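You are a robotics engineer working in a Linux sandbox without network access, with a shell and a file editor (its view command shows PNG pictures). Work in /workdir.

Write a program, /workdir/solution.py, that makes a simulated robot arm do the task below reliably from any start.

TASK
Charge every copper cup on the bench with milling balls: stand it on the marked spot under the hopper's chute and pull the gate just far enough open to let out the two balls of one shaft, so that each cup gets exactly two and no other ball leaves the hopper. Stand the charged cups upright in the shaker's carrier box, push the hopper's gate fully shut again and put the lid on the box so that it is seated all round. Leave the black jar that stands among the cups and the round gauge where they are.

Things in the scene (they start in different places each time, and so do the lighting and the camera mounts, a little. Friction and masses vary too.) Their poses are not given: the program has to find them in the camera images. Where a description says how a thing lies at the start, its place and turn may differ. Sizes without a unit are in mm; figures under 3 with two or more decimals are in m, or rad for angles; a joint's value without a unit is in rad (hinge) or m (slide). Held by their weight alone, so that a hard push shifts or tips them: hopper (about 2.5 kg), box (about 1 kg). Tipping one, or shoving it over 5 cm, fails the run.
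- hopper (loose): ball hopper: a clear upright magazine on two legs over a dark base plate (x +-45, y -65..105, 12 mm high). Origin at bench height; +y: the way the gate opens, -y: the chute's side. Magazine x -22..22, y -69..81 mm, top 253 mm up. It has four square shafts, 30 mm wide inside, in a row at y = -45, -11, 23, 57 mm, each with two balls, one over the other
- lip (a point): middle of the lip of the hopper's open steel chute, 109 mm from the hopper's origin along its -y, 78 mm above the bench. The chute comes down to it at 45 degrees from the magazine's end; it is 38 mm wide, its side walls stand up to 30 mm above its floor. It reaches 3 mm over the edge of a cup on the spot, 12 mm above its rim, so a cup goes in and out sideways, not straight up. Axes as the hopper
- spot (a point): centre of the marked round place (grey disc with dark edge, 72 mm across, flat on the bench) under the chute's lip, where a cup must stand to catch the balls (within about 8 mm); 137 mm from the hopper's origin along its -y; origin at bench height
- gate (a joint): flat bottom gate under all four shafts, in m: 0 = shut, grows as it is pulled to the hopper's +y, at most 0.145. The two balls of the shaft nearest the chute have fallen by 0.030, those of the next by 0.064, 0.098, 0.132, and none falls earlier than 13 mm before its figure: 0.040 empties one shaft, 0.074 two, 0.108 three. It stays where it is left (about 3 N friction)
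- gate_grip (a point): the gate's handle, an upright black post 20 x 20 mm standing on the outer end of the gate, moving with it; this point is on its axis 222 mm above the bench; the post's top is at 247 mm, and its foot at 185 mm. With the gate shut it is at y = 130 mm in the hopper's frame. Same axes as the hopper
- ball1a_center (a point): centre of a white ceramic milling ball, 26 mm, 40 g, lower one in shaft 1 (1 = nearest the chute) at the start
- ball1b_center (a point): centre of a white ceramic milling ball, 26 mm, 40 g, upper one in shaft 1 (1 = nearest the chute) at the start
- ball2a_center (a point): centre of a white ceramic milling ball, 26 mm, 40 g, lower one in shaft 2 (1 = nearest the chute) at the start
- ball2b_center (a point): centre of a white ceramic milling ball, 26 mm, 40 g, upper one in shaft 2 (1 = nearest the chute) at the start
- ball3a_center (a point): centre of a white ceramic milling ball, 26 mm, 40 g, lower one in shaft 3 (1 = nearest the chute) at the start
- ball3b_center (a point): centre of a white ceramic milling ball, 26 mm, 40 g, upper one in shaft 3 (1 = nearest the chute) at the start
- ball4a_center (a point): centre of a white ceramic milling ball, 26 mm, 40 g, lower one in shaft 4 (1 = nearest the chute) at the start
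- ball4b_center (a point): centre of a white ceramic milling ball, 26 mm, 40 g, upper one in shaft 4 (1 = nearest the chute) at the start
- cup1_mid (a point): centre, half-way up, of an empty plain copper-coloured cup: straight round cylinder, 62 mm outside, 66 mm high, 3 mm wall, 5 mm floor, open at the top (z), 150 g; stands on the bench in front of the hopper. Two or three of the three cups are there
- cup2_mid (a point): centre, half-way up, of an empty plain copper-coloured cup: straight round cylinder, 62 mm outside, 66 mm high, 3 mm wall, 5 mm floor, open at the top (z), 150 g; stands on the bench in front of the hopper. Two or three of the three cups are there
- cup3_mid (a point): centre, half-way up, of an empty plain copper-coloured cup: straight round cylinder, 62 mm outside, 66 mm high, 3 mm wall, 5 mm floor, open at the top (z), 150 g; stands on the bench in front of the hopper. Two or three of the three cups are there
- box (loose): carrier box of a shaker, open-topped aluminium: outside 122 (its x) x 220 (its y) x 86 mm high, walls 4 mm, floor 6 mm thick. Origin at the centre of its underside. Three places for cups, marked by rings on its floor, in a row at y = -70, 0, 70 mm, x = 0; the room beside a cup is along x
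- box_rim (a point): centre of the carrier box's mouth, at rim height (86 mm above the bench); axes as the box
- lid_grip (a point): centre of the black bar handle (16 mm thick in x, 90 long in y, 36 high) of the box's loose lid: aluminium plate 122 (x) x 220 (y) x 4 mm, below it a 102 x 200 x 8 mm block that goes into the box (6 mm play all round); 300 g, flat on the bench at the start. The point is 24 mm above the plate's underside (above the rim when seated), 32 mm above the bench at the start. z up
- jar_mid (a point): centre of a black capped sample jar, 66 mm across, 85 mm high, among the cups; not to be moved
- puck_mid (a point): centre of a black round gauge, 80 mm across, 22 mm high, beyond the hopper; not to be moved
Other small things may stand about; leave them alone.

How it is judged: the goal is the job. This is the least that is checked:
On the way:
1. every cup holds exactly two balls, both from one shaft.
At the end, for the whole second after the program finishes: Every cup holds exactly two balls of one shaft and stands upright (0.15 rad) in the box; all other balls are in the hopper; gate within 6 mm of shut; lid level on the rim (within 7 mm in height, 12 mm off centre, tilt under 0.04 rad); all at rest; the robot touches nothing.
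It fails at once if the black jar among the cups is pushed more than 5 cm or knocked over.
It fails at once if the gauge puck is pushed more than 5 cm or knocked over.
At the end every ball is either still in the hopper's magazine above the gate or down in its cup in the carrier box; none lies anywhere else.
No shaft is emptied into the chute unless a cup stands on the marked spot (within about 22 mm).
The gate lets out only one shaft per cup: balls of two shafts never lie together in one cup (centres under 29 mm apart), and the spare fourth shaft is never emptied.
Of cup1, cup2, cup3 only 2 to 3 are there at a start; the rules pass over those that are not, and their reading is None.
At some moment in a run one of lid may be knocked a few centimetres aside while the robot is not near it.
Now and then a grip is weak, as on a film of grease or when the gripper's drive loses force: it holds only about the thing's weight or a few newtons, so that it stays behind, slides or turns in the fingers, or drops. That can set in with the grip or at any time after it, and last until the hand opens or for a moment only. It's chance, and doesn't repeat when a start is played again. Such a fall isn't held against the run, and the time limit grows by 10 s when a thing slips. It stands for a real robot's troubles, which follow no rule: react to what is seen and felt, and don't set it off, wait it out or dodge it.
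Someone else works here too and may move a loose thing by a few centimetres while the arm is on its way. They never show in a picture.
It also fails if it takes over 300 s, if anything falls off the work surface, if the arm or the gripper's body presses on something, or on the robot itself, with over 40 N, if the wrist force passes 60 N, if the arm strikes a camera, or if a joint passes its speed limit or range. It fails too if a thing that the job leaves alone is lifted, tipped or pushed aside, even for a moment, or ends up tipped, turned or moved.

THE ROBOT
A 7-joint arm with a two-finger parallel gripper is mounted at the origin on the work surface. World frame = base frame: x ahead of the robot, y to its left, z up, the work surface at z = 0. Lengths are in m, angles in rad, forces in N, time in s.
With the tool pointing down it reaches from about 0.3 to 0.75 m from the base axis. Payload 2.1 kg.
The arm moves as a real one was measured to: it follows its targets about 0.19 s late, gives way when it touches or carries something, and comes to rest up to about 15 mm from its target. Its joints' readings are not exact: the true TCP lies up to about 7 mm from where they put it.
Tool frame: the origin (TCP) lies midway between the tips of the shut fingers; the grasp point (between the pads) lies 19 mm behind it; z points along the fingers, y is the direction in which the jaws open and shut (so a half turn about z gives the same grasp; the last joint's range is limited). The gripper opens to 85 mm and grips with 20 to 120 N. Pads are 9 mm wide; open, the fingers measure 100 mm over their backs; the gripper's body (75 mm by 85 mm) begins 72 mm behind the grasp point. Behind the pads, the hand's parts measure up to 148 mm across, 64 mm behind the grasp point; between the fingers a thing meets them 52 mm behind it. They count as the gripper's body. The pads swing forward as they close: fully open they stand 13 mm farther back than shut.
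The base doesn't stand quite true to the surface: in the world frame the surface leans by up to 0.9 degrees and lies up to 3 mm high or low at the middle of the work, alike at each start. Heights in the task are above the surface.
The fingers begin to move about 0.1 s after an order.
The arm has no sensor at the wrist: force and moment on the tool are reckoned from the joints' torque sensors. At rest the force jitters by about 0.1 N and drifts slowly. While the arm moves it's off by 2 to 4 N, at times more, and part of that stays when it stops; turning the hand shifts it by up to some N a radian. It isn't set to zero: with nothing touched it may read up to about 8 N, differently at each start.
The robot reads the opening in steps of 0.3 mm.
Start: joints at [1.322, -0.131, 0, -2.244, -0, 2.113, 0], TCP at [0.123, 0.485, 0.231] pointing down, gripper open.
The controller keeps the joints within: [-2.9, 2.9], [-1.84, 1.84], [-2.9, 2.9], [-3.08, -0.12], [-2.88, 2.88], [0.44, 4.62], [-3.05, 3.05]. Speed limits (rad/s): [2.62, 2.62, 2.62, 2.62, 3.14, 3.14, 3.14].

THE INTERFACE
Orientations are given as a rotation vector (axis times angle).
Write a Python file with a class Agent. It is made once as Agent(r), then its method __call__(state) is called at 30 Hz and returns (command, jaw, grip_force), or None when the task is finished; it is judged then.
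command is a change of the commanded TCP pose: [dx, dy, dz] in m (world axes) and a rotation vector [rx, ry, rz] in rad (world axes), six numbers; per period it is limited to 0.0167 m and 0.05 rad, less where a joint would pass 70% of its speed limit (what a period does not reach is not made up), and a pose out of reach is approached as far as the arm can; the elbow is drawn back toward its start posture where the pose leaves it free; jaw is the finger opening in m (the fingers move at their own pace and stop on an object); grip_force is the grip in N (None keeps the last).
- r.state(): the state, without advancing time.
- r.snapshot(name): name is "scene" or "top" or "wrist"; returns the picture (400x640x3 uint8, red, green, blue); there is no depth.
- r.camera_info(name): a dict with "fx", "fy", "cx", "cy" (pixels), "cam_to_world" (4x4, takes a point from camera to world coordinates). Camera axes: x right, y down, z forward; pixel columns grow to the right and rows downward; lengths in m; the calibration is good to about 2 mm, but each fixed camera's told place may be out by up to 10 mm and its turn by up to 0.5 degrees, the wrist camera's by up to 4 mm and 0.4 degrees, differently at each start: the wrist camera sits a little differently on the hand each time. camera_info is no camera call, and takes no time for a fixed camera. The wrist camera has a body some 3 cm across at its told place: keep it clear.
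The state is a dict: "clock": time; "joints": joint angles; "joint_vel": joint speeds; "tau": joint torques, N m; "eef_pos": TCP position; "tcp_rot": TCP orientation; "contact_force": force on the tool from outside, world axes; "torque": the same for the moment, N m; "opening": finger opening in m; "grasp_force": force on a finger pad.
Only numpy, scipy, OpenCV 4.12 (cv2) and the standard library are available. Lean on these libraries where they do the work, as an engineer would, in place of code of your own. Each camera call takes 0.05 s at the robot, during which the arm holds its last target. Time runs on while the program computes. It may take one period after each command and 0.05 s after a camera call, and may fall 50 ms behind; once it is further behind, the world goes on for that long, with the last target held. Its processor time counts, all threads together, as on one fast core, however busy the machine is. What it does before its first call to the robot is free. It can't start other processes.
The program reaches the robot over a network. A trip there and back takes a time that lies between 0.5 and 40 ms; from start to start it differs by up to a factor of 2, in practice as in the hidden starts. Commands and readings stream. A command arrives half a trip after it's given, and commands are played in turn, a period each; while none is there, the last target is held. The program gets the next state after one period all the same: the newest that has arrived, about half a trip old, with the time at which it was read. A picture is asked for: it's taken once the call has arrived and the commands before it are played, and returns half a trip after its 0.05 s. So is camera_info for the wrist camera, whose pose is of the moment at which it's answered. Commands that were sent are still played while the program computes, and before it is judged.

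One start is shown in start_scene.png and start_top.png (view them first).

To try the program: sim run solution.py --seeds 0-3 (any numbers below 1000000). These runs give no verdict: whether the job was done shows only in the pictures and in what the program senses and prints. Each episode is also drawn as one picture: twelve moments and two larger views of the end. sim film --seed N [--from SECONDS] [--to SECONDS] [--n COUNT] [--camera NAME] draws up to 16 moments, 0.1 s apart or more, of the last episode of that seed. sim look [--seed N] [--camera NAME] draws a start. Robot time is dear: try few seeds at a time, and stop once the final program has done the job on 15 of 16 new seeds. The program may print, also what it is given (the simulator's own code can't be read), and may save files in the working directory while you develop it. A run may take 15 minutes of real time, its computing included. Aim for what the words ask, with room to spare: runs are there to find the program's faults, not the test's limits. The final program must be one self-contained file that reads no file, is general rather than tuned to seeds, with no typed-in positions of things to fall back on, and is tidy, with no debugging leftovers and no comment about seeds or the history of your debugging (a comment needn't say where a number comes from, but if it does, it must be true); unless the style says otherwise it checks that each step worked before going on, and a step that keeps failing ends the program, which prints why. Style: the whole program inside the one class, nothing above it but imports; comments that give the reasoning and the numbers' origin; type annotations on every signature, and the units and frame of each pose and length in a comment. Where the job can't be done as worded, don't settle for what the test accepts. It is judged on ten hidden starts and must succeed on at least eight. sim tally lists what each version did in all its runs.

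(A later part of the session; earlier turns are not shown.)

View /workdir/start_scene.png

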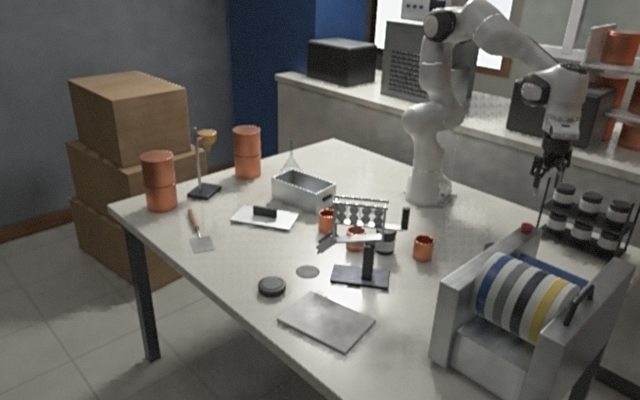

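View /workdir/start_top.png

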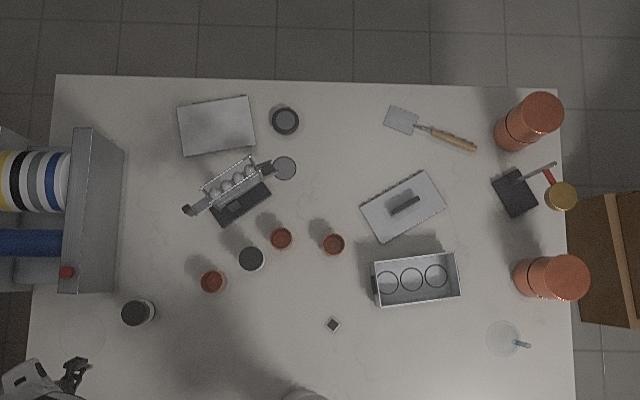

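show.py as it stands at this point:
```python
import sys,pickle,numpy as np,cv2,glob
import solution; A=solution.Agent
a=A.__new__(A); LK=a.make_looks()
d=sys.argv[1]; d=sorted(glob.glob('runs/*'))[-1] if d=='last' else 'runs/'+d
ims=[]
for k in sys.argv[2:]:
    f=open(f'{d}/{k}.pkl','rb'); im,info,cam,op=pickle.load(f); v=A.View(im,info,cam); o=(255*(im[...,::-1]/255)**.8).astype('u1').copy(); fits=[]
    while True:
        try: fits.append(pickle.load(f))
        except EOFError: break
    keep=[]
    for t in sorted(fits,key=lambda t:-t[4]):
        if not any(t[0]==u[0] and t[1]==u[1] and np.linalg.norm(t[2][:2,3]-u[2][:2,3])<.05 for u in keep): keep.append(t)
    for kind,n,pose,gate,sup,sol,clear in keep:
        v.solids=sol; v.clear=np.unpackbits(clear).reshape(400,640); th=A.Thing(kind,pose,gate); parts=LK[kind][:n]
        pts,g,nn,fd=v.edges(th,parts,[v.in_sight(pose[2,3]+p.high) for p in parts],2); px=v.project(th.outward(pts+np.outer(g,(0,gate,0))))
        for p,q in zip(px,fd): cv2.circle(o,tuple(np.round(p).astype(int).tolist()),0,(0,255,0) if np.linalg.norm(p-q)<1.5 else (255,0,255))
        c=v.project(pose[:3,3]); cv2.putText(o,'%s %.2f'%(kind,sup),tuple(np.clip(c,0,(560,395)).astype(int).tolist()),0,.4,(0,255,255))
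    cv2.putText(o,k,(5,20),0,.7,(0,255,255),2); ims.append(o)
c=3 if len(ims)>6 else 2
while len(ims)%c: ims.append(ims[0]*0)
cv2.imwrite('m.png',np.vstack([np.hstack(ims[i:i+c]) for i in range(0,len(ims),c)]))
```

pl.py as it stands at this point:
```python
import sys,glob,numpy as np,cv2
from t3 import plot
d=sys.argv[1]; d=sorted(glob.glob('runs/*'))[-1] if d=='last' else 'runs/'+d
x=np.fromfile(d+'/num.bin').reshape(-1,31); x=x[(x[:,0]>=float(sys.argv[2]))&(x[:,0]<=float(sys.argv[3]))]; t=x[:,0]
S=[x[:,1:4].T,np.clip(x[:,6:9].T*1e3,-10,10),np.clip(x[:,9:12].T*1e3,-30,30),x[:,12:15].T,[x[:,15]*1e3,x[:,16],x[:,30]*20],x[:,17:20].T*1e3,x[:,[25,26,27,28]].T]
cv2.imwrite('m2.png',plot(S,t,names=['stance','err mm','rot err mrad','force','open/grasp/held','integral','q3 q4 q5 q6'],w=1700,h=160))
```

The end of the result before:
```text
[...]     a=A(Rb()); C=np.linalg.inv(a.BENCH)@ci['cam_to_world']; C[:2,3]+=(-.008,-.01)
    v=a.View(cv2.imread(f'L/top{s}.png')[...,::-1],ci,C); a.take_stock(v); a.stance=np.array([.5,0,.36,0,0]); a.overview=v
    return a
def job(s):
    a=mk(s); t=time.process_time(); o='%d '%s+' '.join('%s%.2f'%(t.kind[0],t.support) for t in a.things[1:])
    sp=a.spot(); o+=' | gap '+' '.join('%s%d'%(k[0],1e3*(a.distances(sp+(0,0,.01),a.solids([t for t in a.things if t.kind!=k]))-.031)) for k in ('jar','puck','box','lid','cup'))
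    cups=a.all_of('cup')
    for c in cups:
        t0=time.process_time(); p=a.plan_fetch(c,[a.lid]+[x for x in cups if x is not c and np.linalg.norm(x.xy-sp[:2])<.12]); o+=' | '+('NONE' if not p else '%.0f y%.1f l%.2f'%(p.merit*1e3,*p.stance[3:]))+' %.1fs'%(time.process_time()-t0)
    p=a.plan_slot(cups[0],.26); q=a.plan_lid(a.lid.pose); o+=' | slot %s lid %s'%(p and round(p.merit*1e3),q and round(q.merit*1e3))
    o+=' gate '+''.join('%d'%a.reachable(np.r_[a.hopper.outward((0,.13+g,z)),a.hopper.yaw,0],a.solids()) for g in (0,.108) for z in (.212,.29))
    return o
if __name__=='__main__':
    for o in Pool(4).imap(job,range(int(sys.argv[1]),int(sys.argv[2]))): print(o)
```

```bash
cd /workdir && for s in 25 32 54 69 97; do OMP_NUM_THREADS=1 python3 off.py $s $((s+1)); done; python3 - <<'E'
import cv2,numpy as np
im=[cv2.resize(cv2.imread(f'/workdir/L/top{s}.png')[70:330,130:500],None,fx=2,fy=2,interpolation=cv2.INTER_CUBIC) for s in (25,32,54,69)]
cv2.imwrite('/workdir/m.png',np.vstack([np.hstack(im[:2]),np.hstack(im[2:])]))
E
```

View /workdir/m.png

```bash
cd /workdir && sim run dev.py --seeds 16,19,23,30 2>&1 | tail -40
```

```text
25 b0.75 h0.47 l0.70 c0.43 c0.40 c0.36 p0.89 j0.91 j0.82 | gap j69 p-5 b69 l0 c69 | NONE 0.0s | NONE 0.0s | NONE 0.0s | slot 2 lid 15 gate 1111
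32 b0.77 h0.54 l0.74 c0.53 c0.51 p0.86 j0.94 j0.83 | gap j-5 p69 b69 l69 c33 | NONE 0.0s | NONE 0.0s | slot 2 lid 15 gate 1111
54 b0.68 h0.47 l0.60 c0.32 c0.31 p0.81 j0.89 j0.87 | gap j3 p69 b69 l69 c69 | 5 y-0.4 l0.26 0.8s | 5 y-0.7 l0.26 0.8s | slot 1 lid 15 gate 1111
69 b0.76 h0.42 l0.72 c0.45 c0.34 p0.83 j0.99 j0.84 | gap j69 p69 b69 l-33 c69 | 12 y-1.9 l0.26 0.1s | 12 y-1.1 l0.26 0.1s | slot 2 lid None gate 1111
97 b0.71 h0.43 l0.62 c0.35 c0.29 p0.80 j0.97 | gap j16 p69 b69 l-29 c69 | 3 y-0.9 l0.26 0.5s | 3 y-1.1 l0.26 0.7s | slot 1 lid 16 gate 1111
```

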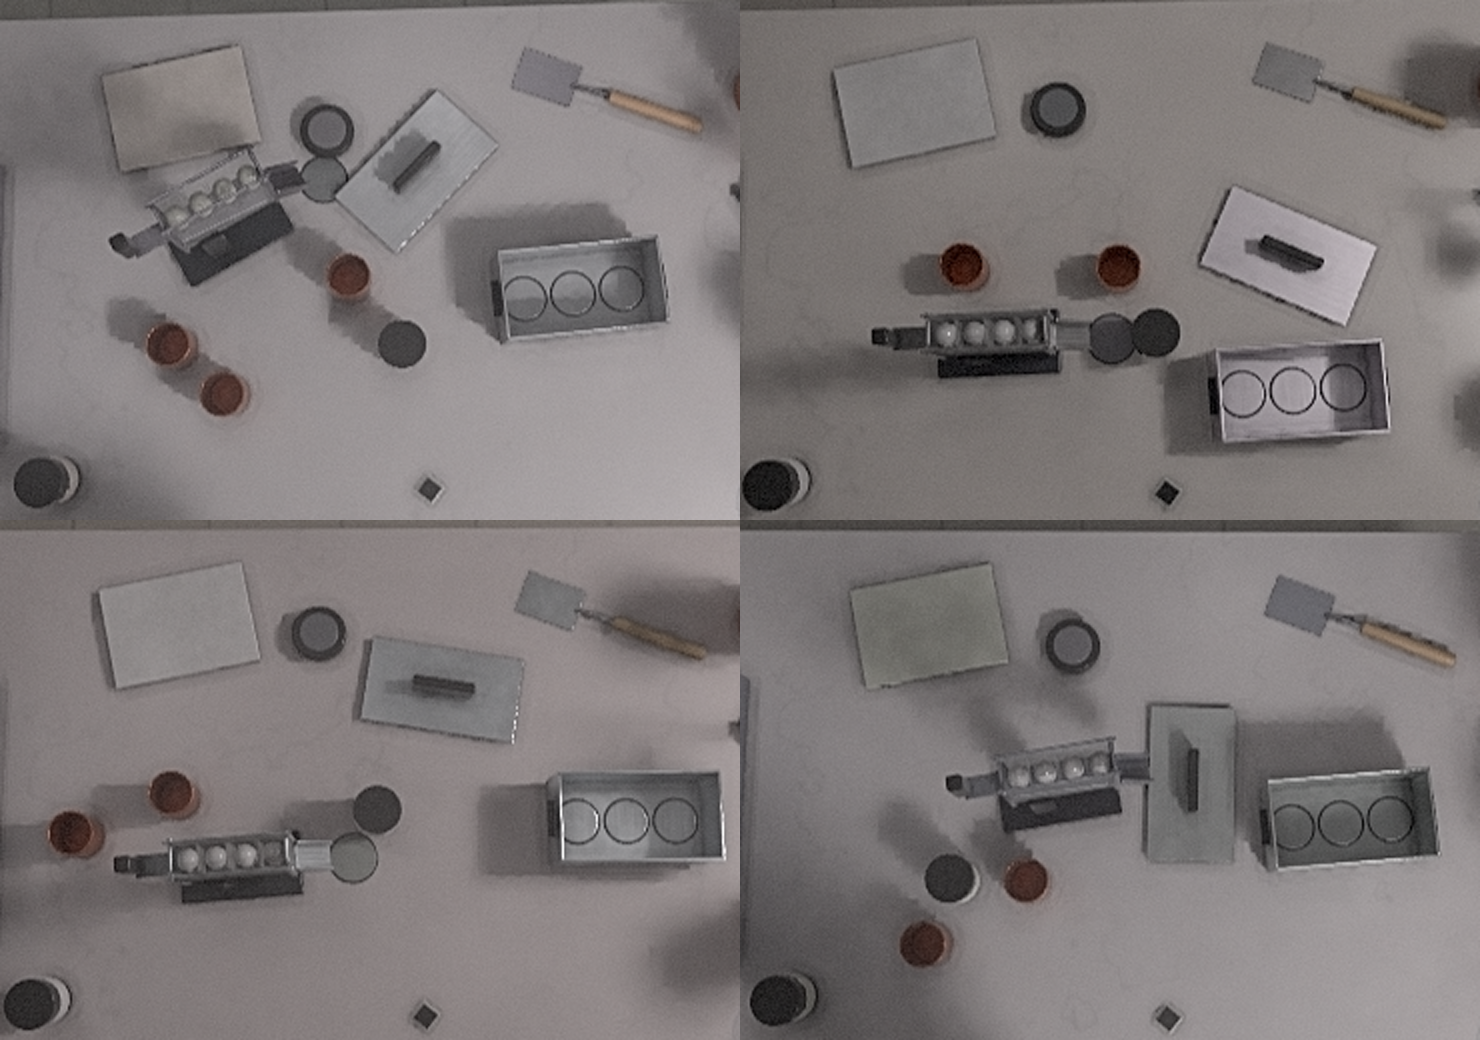

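```text
seed 16: ran (184.37 s, 18.76 s of it while the program computed)
  peaks (forces smoothed over 0.04 s; joint_speed as a share of its limit): {'wrist_N': 11.09, 'joint_speed': 0.43}; upsets: ['cup1 was moved 20 mm at 8.7 s']
  printed:
    DIR /workdir/runs/227665652
    Done: 3 cups charged and boxed, gate shut, lid seated.
seed 19: ran (115.41 s, 14.23 s of it while the program computed)
  peaks (forces smoothed over 0.04 s; joint_speed as a share of its limit): {'wrist_N': 11.66, 'joint_speed': 0.33}; upsets: ['lid knocked at 9.3 s']
  printed:
    DIR /workdir/runs/227665630
    110 s: the hopper is not to be seen where it was; trying again
    111 s: the hopper is not to be seen where it was; trying again
    111 s: the hopper is not to be seen where it was; trying again
    113 s: the hopper is not to be seen where it was; trying again
    113 s: the hopper is not to be seen where it was; trying again
    Stopped: six tries brought no progress; last, the hopper is not to be seen where it was
seed 23: ran (191.48 s, 14.93 s of it while the program computed)
  peaks (forces smoothed over 0.04 s; joint_speed as a share of its limit): {'wrist_N': 10.59, 'joint_speed': 0.56}; upsets: ['cup1 was moved 27 mm at 19.8 s', 'lid knocked at 42.3 s']
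  printed:
    DIR /workdir/runs/227665651
    Done: 3 cups charged and boxed, gate shut, lid seated.
seed 30: ran (136.26 s, 10.9 s of it while the program computed)
  peaks (forces smoothed over 0.04 s; joint_speed as a share of its limit): {'wrist_N': 10.7, 'joint_speed': 0.47}
  printed:
    DIR /workdir/runs/227665553
    117 s: the lid slipped out of the hand; trying again
    Done: 2 cups charged and boxed, gate shut, lid seated.
seed 16 drawn, picture: /workdir/pics/film_17_16.png
seed 19 drawn, picture: /workdir/pics/film_17_19.png
seed 23 drawn, picture: /workdir/pics/film_17_23.png
seed 30 drawn, picture: /workdir/pics/film_17_30.png
4 run
```

```bash
cd /workdir && awk '$1>100' runs/227665630/log.txt | cut -c1-150 | head -30; echo; awk '$1>108' runs/227665553/log.txt | cut -c1-170; python3 show.py 227665630 $(grep VIEW runs/227665630/log.txt | awk '$1>108{print $3}' | head -2); python3 pl.py 227665553 112 136
```

View /workdir/m.png

View /workdir/m2.png

View /workdir/pics/film_17_16.png

```text
101.1 VIEW 37 [ 0.454  0.385  0.105  3.344 -0.26 ]
101.1   find 37 cup True [454.  389.8   0.8] d [14.9  8.   0.8] yaw 0.0 g 0.0 sup 0.59 tilt 0.000
101.1   find 37 hopper True [465.9 200.4   2.7] d [-7.5 -4.5  5. ] yaw 26.6 g 75.6 sup 1.00 tilt 0.012
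102.8 VIEW 38 [ 0.469  0.393  0.106  3.344 -0.26 ]
102.8   find 38 cup True [451.7 390.6   1.6] d [-2.4  0.8  0.8] yaw 0.0 g 0.0 sup 0.82 tilt 0.001
102.8   find 38 hopper True [463.5 200.2   2. ] d [-2.4 -0.2 -0.7] yaw 26.5 g 75.6 sup 1.00 tilt 0.004
102.8   balls None
104.9 close [ 0.447  0.39   0.034  3.344 -0.26 ] [ 0.1 -0.8  0.3]
105.4 closed 0.060333000000000005 53.517570685216924
105.5 VIEW 39 [ 0.447  0.39   0.034  3.344 -0.26 ]
105.5   hold [  2.   -0.5 -21.9] sup 0.89 tilt [-0.004  0.004]
106.4 VIEW 40 [ 0.447  0.39   0.054  3.344 -0.26 ]
106.4   hold [  1.9  -0.4 -22.1] sup 0.92 tilt [-0.005  0.006]
110.1 VIEW 41 [ 0.554  0.019  0.145  2.033 -0.26 ]
110.1   hold [  2.   -0.4 -22.1] sup 0.97 tilt [0.005 0.003]
110.1   find 41 hopper False [463.5 200.2   2. ] d [0. 0. 0.] yaw 26.5 g 75.6 [0.02, 0.0]
110.1 MISHAP the hopper is not to be seen where it was
110.1 VIEW 42 [ 0.554  0.019  0.145  2.033 -0.26 ]
110.1   find 42 lid True [ 694.1 -113.6   -0.3] d [-5.1 -0.3  8.8] yaw 28.2 g 0.0 sup 0.54 tilt 0.000
110.1 STEP fetch
110.9 VIEW 43 [ 0.554  0.018  0.145  2.033 -0.26 ]
110.9   hold [  2.   -0.4 -22. ] sup 0.99 tilt [0.006 0.003]
110.9   find 43 hopper False [463.5 200.2   2. ] d [0. 0. 0.] yaw 26.5 g 75.6 [0.03, 0.0]
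110.9 MISHAP the hopper is not to be seen where it was
110.9 VIEW 44 [ 0.554  0.018  0.145  2.033 -0.26 ]
110.9   find 44 lid True [ 698.5 -113.7   -9.3] d [-0.6 -0.3 -0.2] yaw 26.8 g 0.0 sup 0.53 tilt 0.000
110.9 STEP fetch
111.4 VIEW 45 [ 0.554  0.018  0.145  2.033 -0.26 ]
111.4   hold [  2.1  -0.3 -21.9] sup 0.99 tilt [0.007 0.006]
111.4   find 45 hopper False [463.5 200.2   2. ] d [0. 0. 0.] yaw 26.5 g 75.6 [0.0, 0.0]

110.3 VIEW 38 [0.509 0.221 0.292 0.145 0.   ]
110.3   find 38 hopper True [527.1  89.6   5.9] d [ 0.  -4.8 -1.9] yaw 8.6 g 0.1 sup 0.95 tilt 0.008
110.3   gate 0.1 [0.0, 0.11, 0.16, 0.0, 0.89, 0.89, 0.89, 0.0, 0.0, 0.01, 0.0]
110.3 VIEW 39 [0.509 0.221 0.292 0.145 0.   ]
110.3   find 39 lid True [ 630.6 -190.4    0.6] d [11.1 -2.7 -3.5] yaw -24.0 g 0.0 sup 0.91 tilt 0.000
110.3 STEP cover
114.3 VIEW 40 [ 0.62  -0.188  0.103  1.124  0.   ]
114.3   find 40 lid True [ 628.4 -181.7   -2.2] d [ 8.9  6.  -6.3] yaw -25.4 g 0.0 sup 0.91 tilt 0.023
115.9 close [ 0.628 -0.182  0.022  1.127  0.   ] [-1.4  0.3  1.4]
116.5 closed 0.013923000000000001 47.85480796531374
116.6 VIEW 41 [ 0.628 -0.182  0.022  1.127  0.   ]
116.6   hold [  2.6  -0.3 -14.7] sup 0.95 tilt [-0.001 -0.008]
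117.4 MISHAP the lid slipped out of the hand
117.4 STEP seek
119.0 VIEW 42 [ 0.632 -0.179  0.16   1.127  0.   ]
119.0   find 42 lid True [ 647.6 -193.    -4. ] d [ 15.9 -14.3  -4. ] yaw -24.7 g 0.0 sup 0.91 tilt 0.005
119.0 VIEW 43 [ 0.632 -0.179  0.16   1.127  0.   ]
119.0   find 43 lid False [ 647.6 -193.    -4. ] d [0. 0. 0.] yaw -24.7 g 0.0 [0.27, 0.32]
119.0 STEP cover
120.5 VIEW 44 [ 0.648 -0.193  0.095  1.139  0.   ]
120.5   find 44 lid True [ 649.3 -189.8   -4.1] d [ 1.7  3.2 -0.1] yaw -24.7 g 0.0 sup 0.85 tilt 0.006
122.1 close [ 0.649 -0.19   0.02   1.139  0.   ] [-1.2  0.3  1.2]
122.7 closed 0.013923000000000001 47.55171077836167
122.8 VIEW 45 [ 0.649 -0.19   0.02   1.139  0.   ]
122.8   hold [  1.4  -0.3 -15.6] sup 0.92 tilt [-0.002 -0.008]
123.7 VIEW 46 [ 0.649 -0.19   0.04   1.139  0.   ]
123.7   hold [  1.5  -0.3 -15.8] sup 0.89 tilt [-0.001 -0.009]
125.8 VIEW 47 [ 0.451 -0.32   0.166  1.537  0.   ]
125.8   hold [  1.2  -0.3 -15.6] sup 0.85 tilt [ 0.006 -0.012]
125.8   find 47 box True [ 355.2 -318.7   -2.4] d [ 4.3 -4.   3.9] yaw -1.8 g 0.0 sup 0.96 tilt 0.005
127.8 PUT [ 0.355 -0.32   0.1    1.544  0.   ] 0.05 [[0.0, 0.0, 0.075]] [[0.0, 0.0, 0.02]] 0.016
130.8 touch -3.9 xyerr [ 0.7 -0.6]
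134.8 VIEW 48 [ 0.355 -0.32   0.171  1.544  0.   ]
134.8   find 48 lid True [ 351.1 -315.2   68.6] d [-4.6  0.3 -3.3] yaw -2.0 g 0.0 sup 0.86 tilt 0.014
134.8 STEP None
```

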